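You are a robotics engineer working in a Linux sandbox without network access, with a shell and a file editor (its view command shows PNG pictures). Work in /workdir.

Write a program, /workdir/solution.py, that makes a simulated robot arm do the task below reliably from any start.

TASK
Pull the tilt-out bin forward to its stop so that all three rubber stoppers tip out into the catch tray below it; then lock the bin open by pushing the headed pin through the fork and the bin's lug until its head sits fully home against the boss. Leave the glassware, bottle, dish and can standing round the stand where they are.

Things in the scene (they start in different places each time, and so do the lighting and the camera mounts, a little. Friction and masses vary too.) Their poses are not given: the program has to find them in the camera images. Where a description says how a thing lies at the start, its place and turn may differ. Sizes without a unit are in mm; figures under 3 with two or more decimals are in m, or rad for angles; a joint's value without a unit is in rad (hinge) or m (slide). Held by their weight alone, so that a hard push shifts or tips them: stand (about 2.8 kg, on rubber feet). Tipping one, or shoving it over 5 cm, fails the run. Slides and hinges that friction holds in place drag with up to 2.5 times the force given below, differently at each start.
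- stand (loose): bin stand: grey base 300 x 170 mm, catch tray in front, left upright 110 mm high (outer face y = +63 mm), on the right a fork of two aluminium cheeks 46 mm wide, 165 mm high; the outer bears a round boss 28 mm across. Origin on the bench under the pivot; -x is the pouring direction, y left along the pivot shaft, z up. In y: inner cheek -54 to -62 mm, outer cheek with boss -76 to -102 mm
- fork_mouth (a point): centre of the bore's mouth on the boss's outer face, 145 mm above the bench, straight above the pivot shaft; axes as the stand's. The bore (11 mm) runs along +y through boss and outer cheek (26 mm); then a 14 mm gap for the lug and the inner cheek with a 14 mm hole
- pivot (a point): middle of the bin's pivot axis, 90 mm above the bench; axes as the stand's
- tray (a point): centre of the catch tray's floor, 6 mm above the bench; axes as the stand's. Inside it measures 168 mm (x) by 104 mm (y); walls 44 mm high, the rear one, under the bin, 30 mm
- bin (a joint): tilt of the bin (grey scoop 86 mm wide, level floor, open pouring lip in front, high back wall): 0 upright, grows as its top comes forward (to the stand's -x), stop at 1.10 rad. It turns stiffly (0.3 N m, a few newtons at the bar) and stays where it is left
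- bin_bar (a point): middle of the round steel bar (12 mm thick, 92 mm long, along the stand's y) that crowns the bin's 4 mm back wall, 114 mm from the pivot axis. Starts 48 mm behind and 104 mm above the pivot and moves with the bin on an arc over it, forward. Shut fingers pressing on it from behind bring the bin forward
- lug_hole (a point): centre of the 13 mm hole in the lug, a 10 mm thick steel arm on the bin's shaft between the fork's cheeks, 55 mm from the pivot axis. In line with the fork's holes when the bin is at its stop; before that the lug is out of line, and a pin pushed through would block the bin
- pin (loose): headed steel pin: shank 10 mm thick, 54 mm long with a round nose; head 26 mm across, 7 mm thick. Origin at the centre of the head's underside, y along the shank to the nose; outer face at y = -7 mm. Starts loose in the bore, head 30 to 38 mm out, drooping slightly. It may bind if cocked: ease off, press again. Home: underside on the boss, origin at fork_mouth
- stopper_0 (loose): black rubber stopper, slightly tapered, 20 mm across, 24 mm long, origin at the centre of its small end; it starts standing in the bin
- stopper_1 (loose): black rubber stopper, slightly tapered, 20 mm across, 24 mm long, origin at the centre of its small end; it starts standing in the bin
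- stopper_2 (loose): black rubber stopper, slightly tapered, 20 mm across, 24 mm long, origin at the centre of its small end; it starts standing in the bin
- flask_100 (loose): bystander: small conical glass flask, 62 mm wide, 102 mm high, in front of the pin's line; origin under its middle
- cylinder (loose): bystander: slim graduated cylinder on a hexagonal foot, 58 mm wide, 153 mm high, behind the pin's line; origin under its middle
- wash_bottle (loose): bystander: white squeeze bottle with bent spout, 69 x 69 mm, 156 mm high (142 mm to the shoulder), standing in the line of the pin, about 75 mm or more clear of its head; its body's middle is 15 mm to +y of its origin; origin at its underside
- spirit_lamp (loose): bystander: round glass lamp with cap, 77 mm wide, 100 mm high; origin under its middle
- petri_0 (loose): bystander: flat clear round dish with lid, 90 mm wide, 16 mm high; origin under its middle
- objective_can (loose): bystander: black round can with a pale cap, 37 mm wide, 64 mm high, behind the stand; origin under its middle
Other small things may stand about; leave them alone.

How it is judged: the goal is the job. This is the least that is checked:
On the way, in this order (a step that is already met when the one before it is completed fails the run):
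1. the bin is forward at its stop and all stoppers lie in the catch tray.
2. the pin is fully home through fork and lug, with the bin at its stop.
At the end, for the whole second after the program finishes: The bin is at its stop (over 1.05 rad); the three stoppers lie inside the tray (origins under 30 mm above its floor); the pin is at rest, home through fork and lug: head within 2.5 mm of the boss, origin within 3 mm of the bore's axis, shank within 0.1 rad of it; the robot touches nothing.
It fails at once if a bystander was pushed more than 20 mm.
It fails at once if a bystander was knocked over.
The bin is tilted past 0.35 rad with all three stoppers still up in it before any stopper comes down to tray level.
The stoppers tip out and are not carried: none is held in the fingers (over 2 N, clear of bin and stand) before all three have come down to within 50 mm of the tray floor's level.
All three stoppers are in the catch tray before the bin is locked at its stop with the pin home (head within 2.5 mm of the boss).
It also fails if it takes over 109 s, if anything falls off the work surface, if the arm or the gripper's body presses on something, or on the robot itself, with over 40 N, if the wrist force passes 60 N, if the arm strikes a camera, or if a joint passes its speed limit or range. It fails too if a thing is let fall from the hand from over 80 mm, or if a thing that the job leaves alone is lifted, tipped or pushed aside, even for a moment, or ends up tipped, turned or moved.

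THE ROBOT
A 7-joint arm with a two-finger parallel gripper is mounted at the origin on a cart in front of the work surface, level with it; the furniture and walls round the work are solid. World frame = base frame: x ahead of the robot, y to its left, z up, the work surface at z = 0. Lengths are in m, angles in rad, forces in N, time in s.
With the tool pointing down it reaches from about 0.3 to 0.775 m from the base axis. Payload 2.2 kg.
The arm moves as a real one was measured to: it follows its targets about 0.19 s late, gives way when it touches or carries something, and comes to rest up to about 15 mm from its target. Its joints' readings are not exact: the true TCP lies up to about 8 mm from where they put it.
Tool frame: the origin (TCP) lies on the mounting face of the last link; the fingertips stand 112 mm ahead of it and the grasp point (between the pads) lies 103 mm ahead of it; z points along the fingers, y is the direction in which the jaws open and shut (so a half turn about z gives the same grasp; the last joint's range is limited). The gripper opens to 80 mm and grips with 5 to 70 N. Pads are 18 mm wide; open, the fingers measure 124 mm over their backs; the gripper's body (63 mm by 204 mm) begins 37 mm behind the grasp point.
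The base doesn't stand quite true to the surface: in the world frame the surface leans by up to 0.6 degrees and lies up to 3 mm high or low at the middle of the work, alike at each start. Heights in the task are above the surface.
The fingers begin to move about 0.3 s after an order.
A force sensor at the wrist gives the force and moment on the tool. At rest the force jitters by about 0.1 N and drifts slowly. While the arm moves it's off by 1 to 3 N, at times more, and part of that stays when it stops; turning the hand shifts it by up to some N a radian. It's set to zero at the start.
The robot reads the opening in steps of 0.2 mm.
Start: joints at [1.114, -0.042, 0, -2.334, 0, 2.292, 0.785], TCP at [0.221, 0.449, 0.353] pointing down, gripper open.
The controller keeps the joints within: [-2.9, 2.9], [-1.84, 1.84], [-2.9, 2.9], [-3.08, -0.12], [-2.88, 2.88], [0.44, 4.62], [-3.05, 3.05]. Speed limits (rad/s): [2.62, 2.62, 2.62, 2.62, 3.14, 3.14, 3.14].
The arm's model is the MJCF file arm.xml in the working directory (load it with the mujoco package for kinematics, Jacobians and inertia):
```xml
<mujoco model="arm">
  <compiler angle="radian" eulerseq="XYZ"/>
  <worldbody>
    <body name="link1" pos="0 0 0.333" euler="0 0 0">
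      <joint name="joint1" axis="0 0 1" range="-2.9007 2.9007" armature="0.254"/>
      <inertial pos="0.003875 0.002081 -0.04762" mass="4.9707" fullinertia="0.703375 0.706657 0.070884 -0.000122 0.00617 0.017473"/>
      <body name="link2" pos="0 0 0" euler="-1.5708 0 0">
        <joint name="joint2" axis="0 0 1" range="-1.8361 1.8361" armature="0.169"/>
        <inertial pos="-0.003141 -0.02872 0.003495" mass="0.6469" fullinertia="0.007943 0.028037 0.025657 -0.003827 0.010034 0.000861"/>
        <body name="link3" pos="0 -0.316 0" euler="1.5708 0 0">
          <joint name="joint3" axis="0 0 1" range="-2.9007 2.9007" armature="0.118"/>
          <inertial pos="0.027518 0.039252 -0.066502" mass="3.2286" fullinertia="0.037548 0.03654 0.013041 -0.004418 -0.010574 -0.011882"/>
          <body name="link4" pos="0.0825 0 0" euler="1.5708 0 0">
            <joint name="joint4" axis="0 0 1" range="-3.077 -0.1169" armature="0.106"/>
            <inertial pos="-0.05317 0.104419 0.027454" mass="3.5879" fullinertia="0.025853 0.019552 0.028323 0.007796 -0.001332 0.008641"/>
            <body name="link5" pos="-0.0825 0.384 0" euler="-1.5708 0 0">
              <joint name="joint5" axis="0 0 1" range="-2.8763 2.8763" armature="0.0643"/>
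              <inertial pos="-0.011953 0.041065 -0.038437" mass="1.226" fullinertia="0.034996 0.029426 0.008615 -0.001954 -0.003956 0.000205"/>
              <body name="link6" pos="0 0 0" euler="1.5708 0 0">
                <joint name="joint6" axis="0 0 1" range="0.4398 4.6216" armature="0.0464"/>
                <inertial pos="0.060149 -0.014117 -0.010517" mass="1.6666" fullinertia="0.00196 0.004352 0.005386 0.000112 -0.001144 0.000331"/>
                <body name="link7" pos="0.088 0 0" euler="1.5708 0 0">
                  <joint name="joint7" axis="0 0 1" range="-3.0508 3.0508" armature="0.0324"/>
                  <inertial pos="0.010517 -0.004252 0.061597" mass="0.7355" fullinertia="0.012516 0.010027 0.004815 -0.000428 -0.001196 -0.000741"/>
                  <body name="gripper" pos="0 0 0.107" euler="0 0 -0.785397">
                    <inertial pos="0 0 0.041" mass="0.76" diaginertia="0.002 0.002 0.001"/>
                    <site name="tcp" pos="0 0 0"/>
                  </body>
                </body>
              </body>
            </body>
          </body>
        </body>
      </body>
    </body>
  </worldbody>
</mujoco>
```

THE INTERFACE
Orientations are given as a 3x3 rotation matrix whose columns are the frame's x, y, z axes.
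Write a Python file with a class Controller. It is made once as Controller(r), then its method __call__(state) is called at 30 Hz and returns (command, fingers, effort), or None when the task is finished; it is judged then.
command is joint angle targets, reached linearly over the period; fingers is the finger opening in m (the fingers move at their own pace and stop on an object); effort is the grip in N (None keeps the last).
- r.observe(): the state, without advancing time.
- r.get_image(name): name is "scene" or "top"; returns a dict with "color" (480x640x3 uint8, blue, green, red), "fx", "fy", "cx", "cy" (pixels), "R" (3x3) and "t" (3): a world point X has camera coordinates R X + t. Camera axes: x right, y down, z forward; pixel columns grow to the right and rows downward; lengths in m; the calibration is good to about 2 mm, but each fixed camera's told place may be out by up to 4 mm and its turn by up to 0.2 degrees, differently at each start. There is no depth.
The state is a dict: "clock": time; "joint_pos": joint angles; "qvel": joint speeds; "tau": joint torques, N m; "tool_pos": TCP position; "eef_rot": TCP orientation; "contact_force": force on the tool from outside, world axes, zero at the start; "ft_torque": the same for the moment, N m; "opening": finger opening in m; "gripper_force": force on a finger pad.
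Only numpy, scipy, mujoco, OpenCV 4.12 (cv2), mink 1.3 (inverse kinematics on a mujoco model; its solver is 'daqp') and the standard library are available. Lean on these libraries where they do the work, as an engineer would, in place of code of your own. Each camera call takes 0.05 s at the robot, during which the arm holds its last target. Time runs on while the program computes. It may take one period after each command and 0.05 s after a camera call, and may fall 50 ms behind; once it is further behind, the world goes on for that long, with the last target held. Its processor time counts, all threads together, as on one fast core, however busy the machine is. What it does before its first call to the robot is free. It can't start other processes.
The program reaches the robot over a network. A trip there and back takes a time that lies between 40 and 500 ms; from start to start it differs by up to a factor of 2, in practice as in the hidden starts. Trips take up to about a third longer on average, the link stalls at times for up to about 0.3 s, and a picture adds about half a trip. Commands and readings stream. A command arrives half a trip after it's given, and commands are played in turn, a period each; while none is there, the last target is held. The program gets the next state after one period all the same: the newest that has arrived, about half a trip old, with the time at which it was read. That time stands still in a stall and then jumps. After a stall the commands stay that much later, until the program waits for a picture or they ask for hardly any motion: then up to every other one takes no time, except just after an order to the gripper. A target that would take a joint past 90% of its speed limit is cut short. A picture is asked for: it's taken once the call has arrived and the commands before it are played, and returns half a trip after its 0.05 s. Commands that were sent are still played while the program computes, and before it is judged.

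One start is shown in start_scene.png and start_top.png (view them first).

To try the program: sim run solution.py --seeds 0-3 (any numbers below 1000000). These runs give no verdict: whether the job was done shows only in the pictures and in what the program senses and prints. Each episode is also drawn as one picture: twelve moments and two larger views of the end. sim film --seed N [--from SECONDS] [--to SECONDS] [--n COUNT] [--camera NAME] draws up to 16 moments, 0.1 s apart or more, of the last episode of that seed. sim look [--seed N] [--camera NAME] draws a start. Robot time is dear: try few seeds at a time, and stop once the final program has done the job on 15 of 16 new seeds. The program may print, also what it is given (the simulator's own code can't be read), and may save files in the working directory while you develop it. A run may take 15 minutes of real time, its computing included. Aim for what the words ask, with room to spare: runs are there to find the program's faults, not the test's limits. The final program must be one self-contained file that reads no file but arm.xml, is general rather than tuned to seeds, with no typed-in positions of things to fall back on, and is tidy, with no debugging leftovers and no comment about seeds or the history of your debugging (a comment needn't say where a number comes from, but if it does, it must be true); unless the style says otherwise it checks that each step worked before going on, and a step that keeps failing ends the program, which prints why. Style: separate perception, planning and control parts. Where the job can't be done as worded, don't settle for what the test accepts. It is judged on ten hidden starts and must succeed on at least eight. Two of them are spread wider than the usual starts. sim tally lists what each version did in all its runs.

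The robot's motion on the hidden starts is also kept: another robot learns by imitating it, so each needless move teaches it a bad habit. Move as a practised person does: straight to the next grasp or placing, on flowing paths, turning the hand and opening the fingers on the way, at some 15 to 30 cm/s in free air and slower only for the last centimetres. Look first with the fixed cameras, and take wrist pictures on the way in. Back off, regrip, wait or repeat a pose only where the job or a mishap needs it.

View /workdir/start_scene.png

View /workdir/start_top.png

```bash
cd /workdir; ls -la; sim --help; sim run --help; sim look --help; sim film --help; nproc; python -V
```

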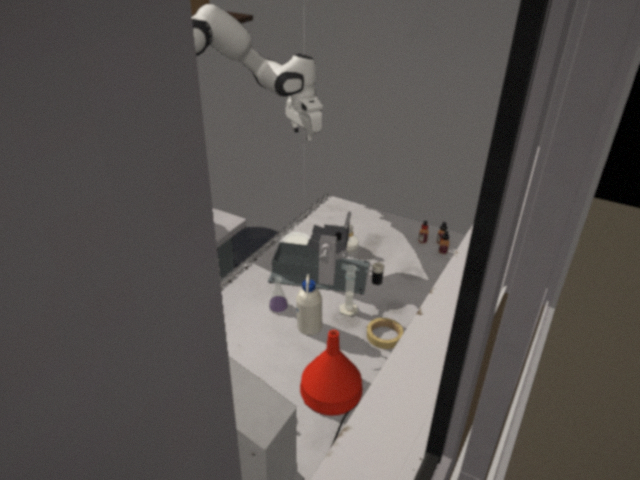

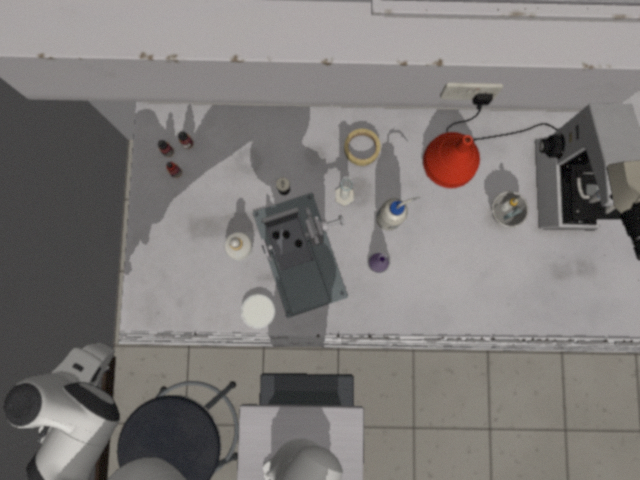

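```text
total 880
drwxr-xr-x  3 agent agent   4096 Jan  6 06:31 .
drwxr-xr-x 23 root  root    4096 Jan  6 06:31 ..
-rw-r--r--  1 agent agent   2534 Jan  1  1970 arm.xml
drwxr-xr-x  2 agent agent   4096 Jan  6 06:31 pics
-rw-r--r--  1 agent agent 448399 Jan  1  1970 start_scene.png
-rw-r--r--  1 agent agent 432968 Jan  1  1970 start_top.png
usage: sim [-h] {run,look,film,tally} ...

positional arguments:
  {run,look,film,tally}

options:
  -h, --help            show this help message and exit
usage: sim run [-h] [--seeds SEEDS] [--film] program

positional arguments:
  program

options:
  -h, --help     show this help message and exit
  --seeds SEEDS
  --film
usage: sim look [-h] [--seed SEED] [--camera CAMERA]

options:
  -h, --help       show this help message and exit
  --seed SEED
  --camera CAMERA
usage: sim film [-h] [--seed SEED] [--from START] [--to STOP] [--n N]
                [--camera CAMERA]

options:
  -h, --help       show this help message and exit
  --seed SEED
  --from START
  --to STOP
  --n N
  --camera CAMERA
4
Python 3.13.15
```

```bash
cd /workdir; sim look --seed 1; sim look --seed 2 --camera top; sim look --seed 3 --camera wrist; ls pics; sim tally
mkdir -p data; cat > grab.py <<'E'
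import numpy as np, pickle, time
class Controller:
    def __init__(s,r):
        s.r=r
        st=r.observe(); print(st)
        d={}
        for n in ("scene","top"):
            d[n]=[r.get_image(n) for i in range(3)]
            print(n,{k:v for k,v in d[n][0].items() if k!='color'}, r.observe()['clock'])
        d['st']=st
        import hashlib,os
        i=0
        while os.path.exists(f'data/g{i}.pkl'): i+=1
        pickle.dump(d,open(f'data/g{i}.pkl','wb')); print('saved',i)
    def __call__(s,st): return None
E
sim run grab.py --seeds 0-1; ls data
```

```text
picture: /workdir/pics/look_1.png
picture: /workdir/pics/look_2.png
look_1.png
look_2.png
no runs yet
seed 0: ran (3.95 s)
  peaks (forces smoothed over 0.04 s; joint_speed as a share of its limit): {'wrist_N': 0.03, 'joint_speed': 0.0}
  printed:
    {'clock': 0.0, 'joint_pos': array([ 1.11389203e+00, -3.93819284e-02,  1.15014480e-04, -2.33459417e+00,
           -2.07636862e-07,  2.29240955e+00,  7.85415152e-01]), 'qvel': array([-6.32961598e-04, -1.08955969e-03, -8.29790992e-04, -8.83470311e-04,
           -5.36930343e-05,  7.17283678e-04,  2.32120316e-04]), 'tau': array([ 1.90404903e-02, -2.69411763e+01, -8.07121867e-04,  2.10598637e+01,
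            4.69490341e-01,  2.36548160e+00,  5.63501117e-02]), 'tool_pos': array([0.22050765, 0.44868225, 0.35206399]), 'eef_rot': array([[ 4.41083369e-01,  8.97465289e-01, -1.23197614e-03],
           [ 8.97461758e-01, -4.41085089e-01, -2.51740651e-03],
           [-2.80269127e-03,  4.73467387e-06, -9.99996072e-01]]), 'contact_force': array([0., 0., 0.]), 'ft_torque': array([-0.00184689, -0.00119464, -0.00277802]), 'gripper_force': 0.0, 'opening': 0.08055}
    scene {'fx': 528.292040307139, 'fy': 528.292040307139, 'cx': 325.10943969277065, 'cy': 241.14651982118858, 'R': array([[ 0.878476  ,  0.47692276, -0.02871565],
           [ 0.24872456, -0.50780304, -0.82478613],
           [-0.40794118,  0.71741254, -0.56471519]]), 't': array([-0.4686764 , -0.05461766,  1.90839445])} 1.2333
    top {'fx': 558.7666455032587, 'fy': 558.7666455032587, 'cx': 323.62747415150915, 'cy': 239.3082432380208, 'R': array([[ 0.00404392, -0.99993495,  0.01066523],
           [-0.98619868, -0.00575322, -0.16546619],
           [ 0.16551679, -0.00984891, -0.98615779]]), 't': array([-0.02994706,  0.60664053,  1.40611441])} 2.525
    saved 1
seed 1: ran (3.22 s)
  peaks (forces smoothed over 0.04 s; joint_speed as a share of its limit): {'wrist_N': 0.03, 'joint_speed': 0.0}
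  printed:
    {'clock': 0.0, 'joint_pos': array([ 1.11390161e+00, -3.93731549e-02,  1.01663526e-04, -2.33460370e+00,
            2.49673044e-06,  2.29243487e+00,  7.85396230e-01]), 'qvel': array([-5.43938110e-04, -8.63471905e-04,  3.31693309e-04, -3.56811723e-04,
            2.27253275e-05,  2.55182275e-04,  4.06533556e-04]), 'tau': array([ 2.00871606e-02, -2.69333880e+01,  2.93695986e-03,  2.10691347e+01,
            4.76427989e-01,  2.36847282e+00,  5.62281691e-02]), 'tool_pos': array([0.22050931, 0.44868146, 0.35205773]), 'eef_rot': array([[ 4.41071378e-01,  8.97471183e-01, -1.23118421e-03],
           [ 8.97467673e-01, -4.41073096e-01, -2.50997447e-03],
           [-2.79567199e-03,  2.12986946e-06, -9.99996092e-01]]), 'contact_force': array([0., 0., 0.]), 'ft_torque': array([ 0.00274137, -0.00627214,  0.00185568]), 'gripper_force': 0.0, 'opening': 0.08055}
    scene {'fx': 528.292040307139, 'fy': 528.292040307139, 'cx': 325.10943969277065, 'cy': 241.14651982118858, 'R': array([[ 0.88002597,  0.47489148, -0.00568937],
           [ 0.26821306, -0.50684312, -0.81925076],
           [-0.39193883,  0.71943599, -0.5734072 ]]), 't': array([-0.51831953, -0.07405824,  1.89605496])} 0.8667
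    top {'fx': 558.7666455032587, 'fy': 558.7666455032587, 'cx': 323.62747415150915, 'cy': 239.3082432380208, 'R': array([[-0.01917348, -0.99972962,  0.01315554],
           [-0.98966513,  0.01710695, -0.14237375],
           [ 0.14211021, -0.01574938, -0.98972554]]), 't': array([-0.03654523,  0.57586589,  1.41662891])} 1.8083
    saved 0
2 run
g0.pkl
g1.pkl
refused: cameras: scene, top
```

```bash
cd /workdir; cat > crop.py <<'E'
import pickle,cv2,numpy as np,sys
def proj(c,X):
    p=(np.atleast_2d(X)@c['R'].T+c['t']); return np.c_[c['fx']*p[:,0]/p[:,2]+c['cx'],c['fy']*p[:,1]/p[:,2]+c['cy']]
for i in sys.argv[1:]:
    d=pickle.load(open(f'data/g{i}.pkl','rb'))
    out=[]
    for n in ('top','scene'):
        im=np.mean([c['color'] for c in d[n]],0).astype(np.uint8); c=d[n][0]
        print(n,-c['R'].T@c['t'], np.std(d[n][0]['color'].astype(float)-d[n][1]['color'])/1.414)
        u,v=proj(c,[0.56,0,0.05])[0].astype(int)
        out.append(cv2.resize(im[v-90:v+90,u-90:u+90],None,fx=5,fy=5,interpolation=cv2.INTER_CUBIC))
    cv2.imwrite(f'pics/c{i}.png',np.hstack(out))
E
python crop.py 0 1; ls pics
```

View /workdir/pics/c0.png

View /workdir/pics/c1.png

View /workdir/pics/look_2.png

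```text
top [ 0.36789626 -0.02407564  1.48454277] 1.7309991785781027
scene [ 1.21913559 -1.15548055  1.02359038] 2.020691746563152
top [ 0.36565366 -0.01260629  1.48734858] 1.6897583651486658
scene [ 1.20381841 -1.17331868  1.01919309] 1.9560787199958414
c0.png
c1.png
look_1.png
look_2.png
```

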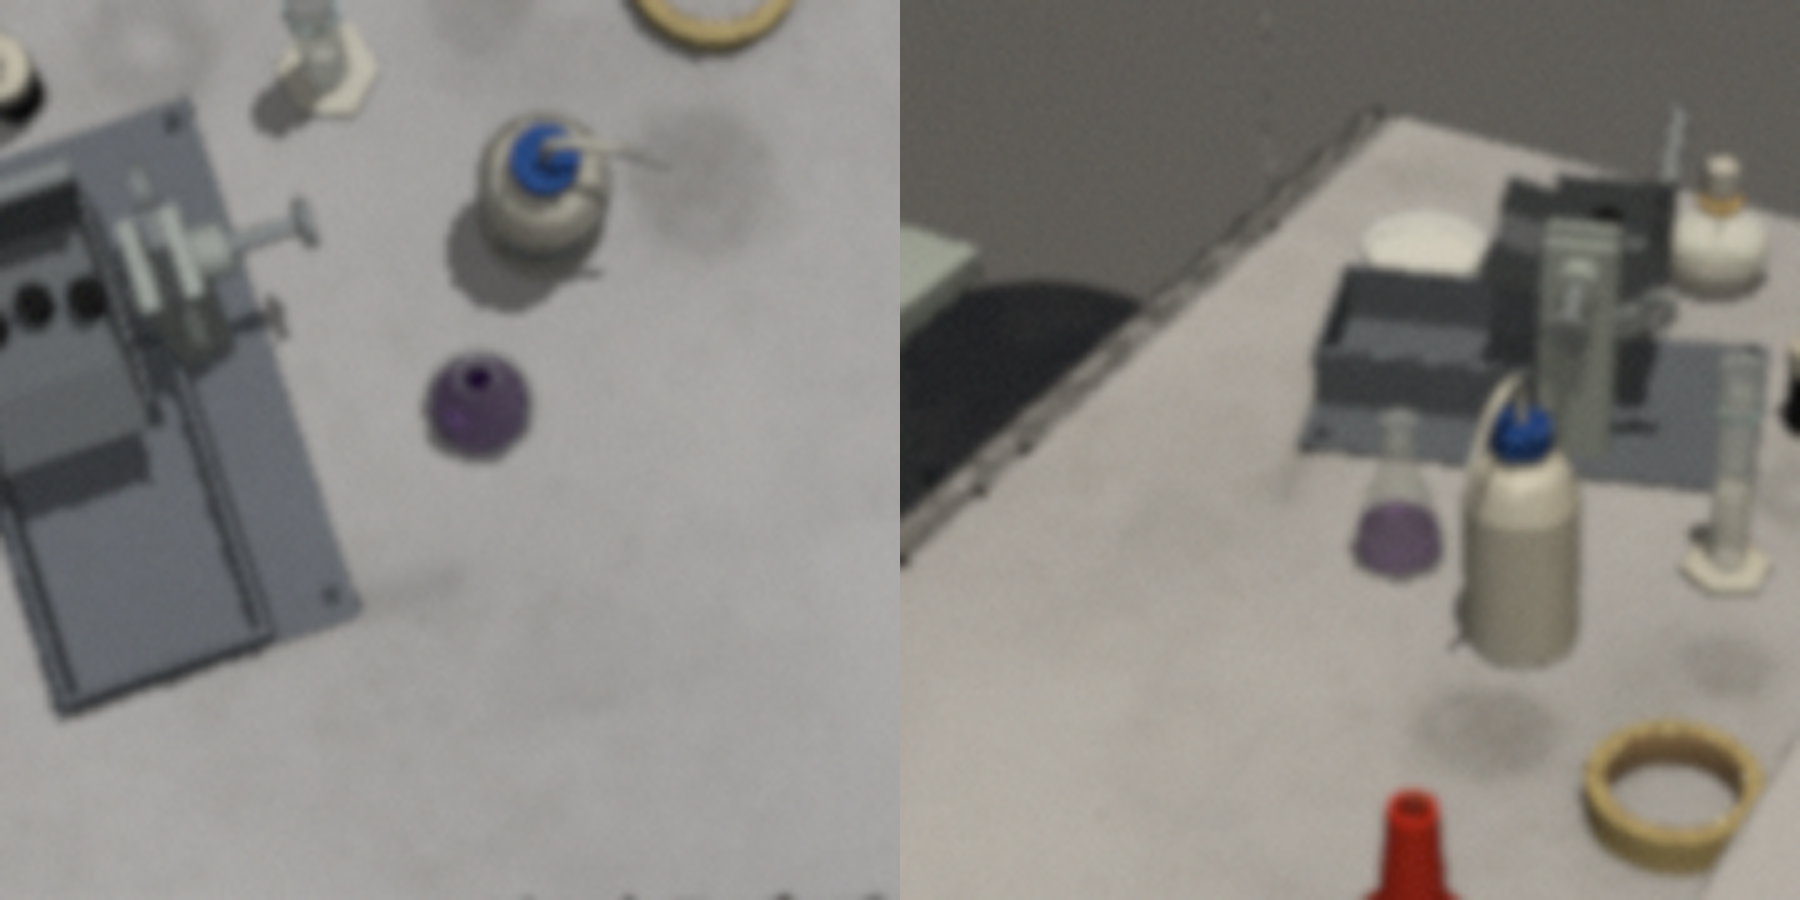

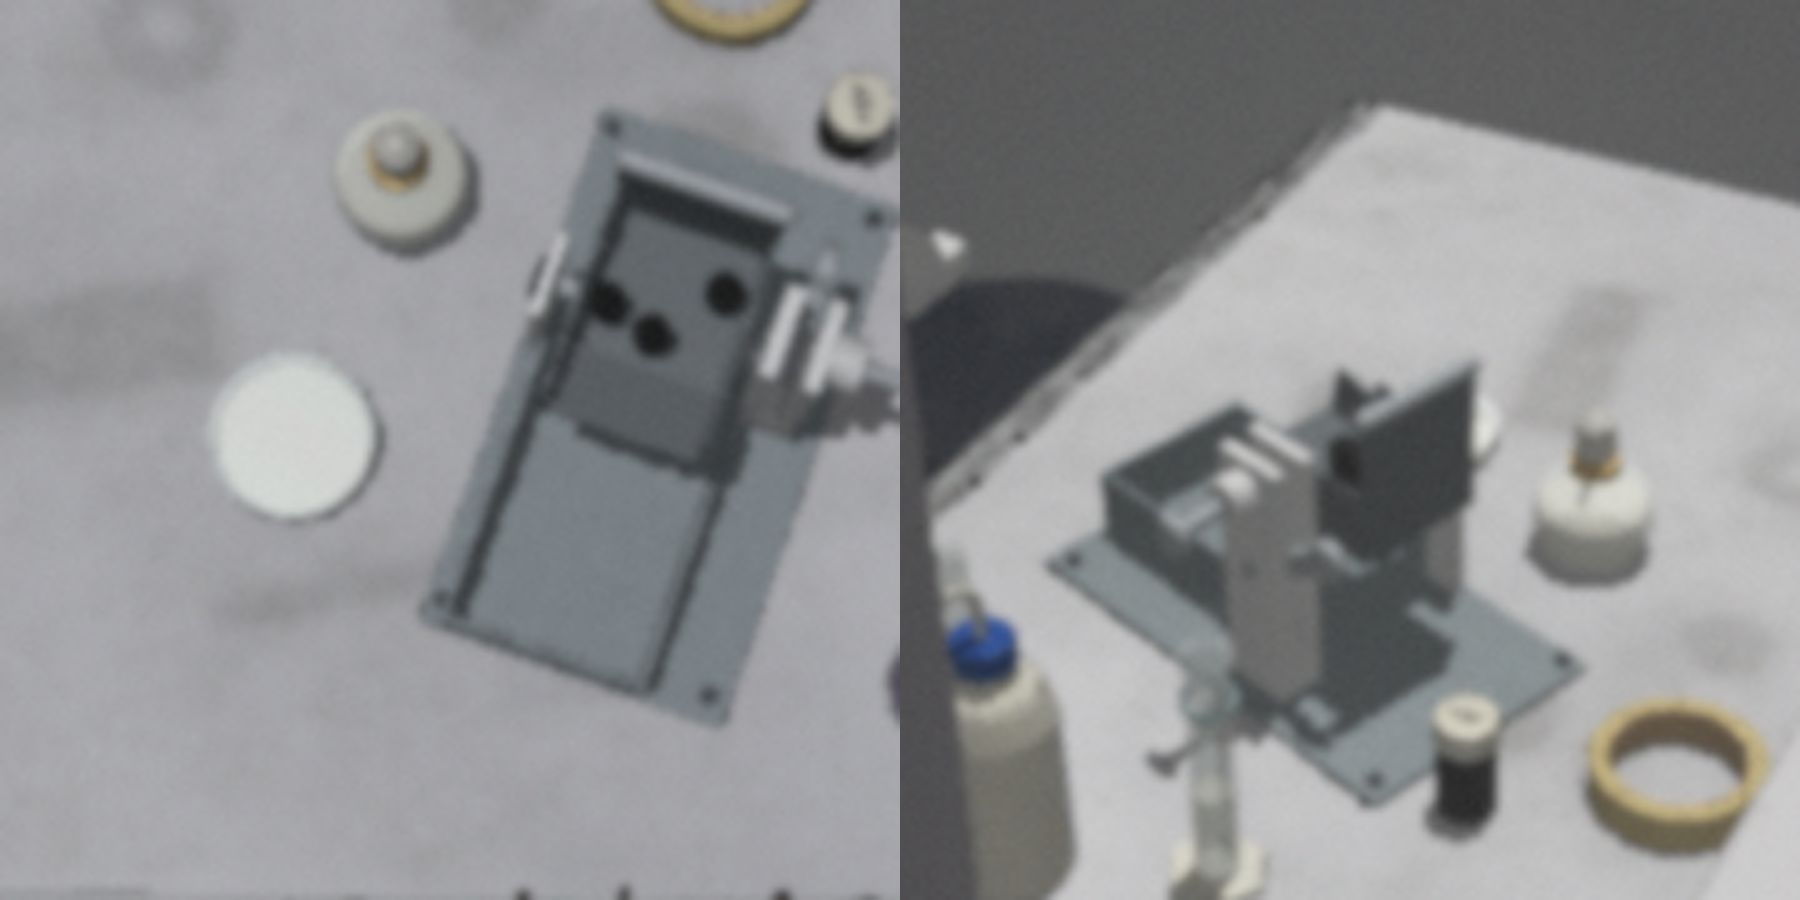

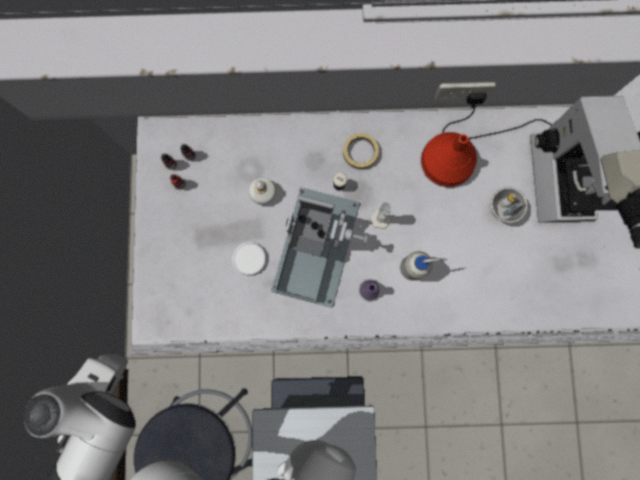

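```bash
cd /workdir; cat > grab.py <<'E'
import numpy as np, pickle, os
class Controller:
    def __init__(s,r):
        d={n:[r.get_image(n)] for n in ("scene","top")}
        i=int(abs(d['top'][0]['t'][0])*1e7)
        pickle.dump(d,open(f'data/h{i}.pkl','wb')); print('saved',i, r.observe()['clock'])
    def __call__(s,st): return None
E
sim run grab.py --seeds 2-13 | grep -E "seed|saved" | paste - - | tee map.txt
awk '{s=$2; sub(":","",s); system("mv data/h"$7".pkl data/s"s".pkl")}' map.txt; mv data/g1.pkl data/s0.pkl; mv data/g0.pkl data/s1.pkl; ls data
cat > ident.py <<'E'
import numpy as np, pickle, mujoco
from scipy.spatial.transform import Rotation as Ro
m=mujoco.MjModel.from_xml_path('arm.xml'); d=mujoco.MjData(m)
def ik(q,p,R):
    q=q.copy()
    for i in range(6):
        d.qpos[:]=q; mujoco.mj_kinematics(m,d); mujoco.mj_comPos(m,d)
        J=np.zeros((6,7)); mujoco.mj_jacSite(m,d,J[:3],J[3:],0)
        e=np.r_[p-d.site_xpos[0],Ro.from_matrix(R@d.site_xmat[0].reshape(3,3).T).as_rotvec()]
        q+=J.T@np.linalg.solve(J@J.T+1e-6*np.eye(6),e)
    return q
class Controller:
    def __init__(s,r):
        st=r.observe(); q=st['joint_pos']; p=st['tool_pos']; s.r=r
        y0=np.arctan2(st['eef_rot'][1,1],st['eef_rot'][0,1]); s.Q=[]
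        P=[((.66,.05,.38),0,2.4),((.66,.05,.38),0,1),((.53,.05,.36),0,2.5),((.53,.05,.36),0,.7),((.6,-.17,.35),0,1.5),((.6,-.17,.35),0,1),((.6,-.11,.35),0,3),((.6,-.11,.35),0,.7),((.6,-.14,.40),0,1),((.6,-.14,.40),0,1)]
        for p1,y1,T in P:
            p1=np.array(p1); n=int(T*30)
            for k in range(1,n+1):
                u=k/n; u=u*u*u*(10-15*u+6*u*u); y=y0+(y1-y0)*u
                R=np.array([[-np.sin(y),np.cos(y),0],[np.cos(y),np.sin(y),0],[0,0,-1]]).T
                q=ik(q,p+(p1-p)*u,R); s.Q.append(q)
            p=p1;y0=y1
        s.k=0; s.log=[]
    def __call__(s,st):
        if s.k==len(s.Q):
            im={n:[s.r.get_image(n)] for n in ('scene','top')}
            pickle.dump((s.log,im),open('data/ident.pkl','wb')); return None
        q=s.Q[s.k]; s.k+=1; s.log.append((st,q)); return q,0.0,20
E
sim run ident.py --seeds 0
```

```text
seed 2: ran (2.1 s)	    saved 223448 0.6833
seed 3: ran (2.18 s)	    saved 307996 0.7667
seed 4: ran (2.0 s)	    saved 316986 0.6083
seed 5: ran (2.22 s)	    saved 321585 0.8083
seed 6: ran (2.35 s)	    saved 618086 0.9
seed 7: ran (2.13 s)	    saved 556206 0.7167
seed 8: ran (2.43 s)	    saved 337440 0.9917
seed 9: ran (2.42 s)	    saved 299185 0.9667
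seed 10: ran (2.13 s)	    saved 452990 0.6917
seed 11: ran (2.1 s)	    saved 433528 0.6917
seed 12: ran (2.44 s)	    saved 623383 0.95
seed 13: ran (2.24 s)	    saved 215592 0.7917
s0.pkl
s1.pkl
s10.pkl
s11.pkl
s12.pkl
s13.pkl
s2.pkl
s3.pkl
s4.pkl
s5.pkl
s6.pkl
s7.pkl
s8.pkl
s9.pkl
seed 0: ran (17.23 s, 0.13 s of it while the program computed)
  peaks (forces smoothed over 0.04 s; joint_speed as a share of its limit): {'wrist_N': 1.09, 'joint_speed': 0.41}
seed 0 drawn, picture: /workdir/pics/film_15_0.png
1 run
```

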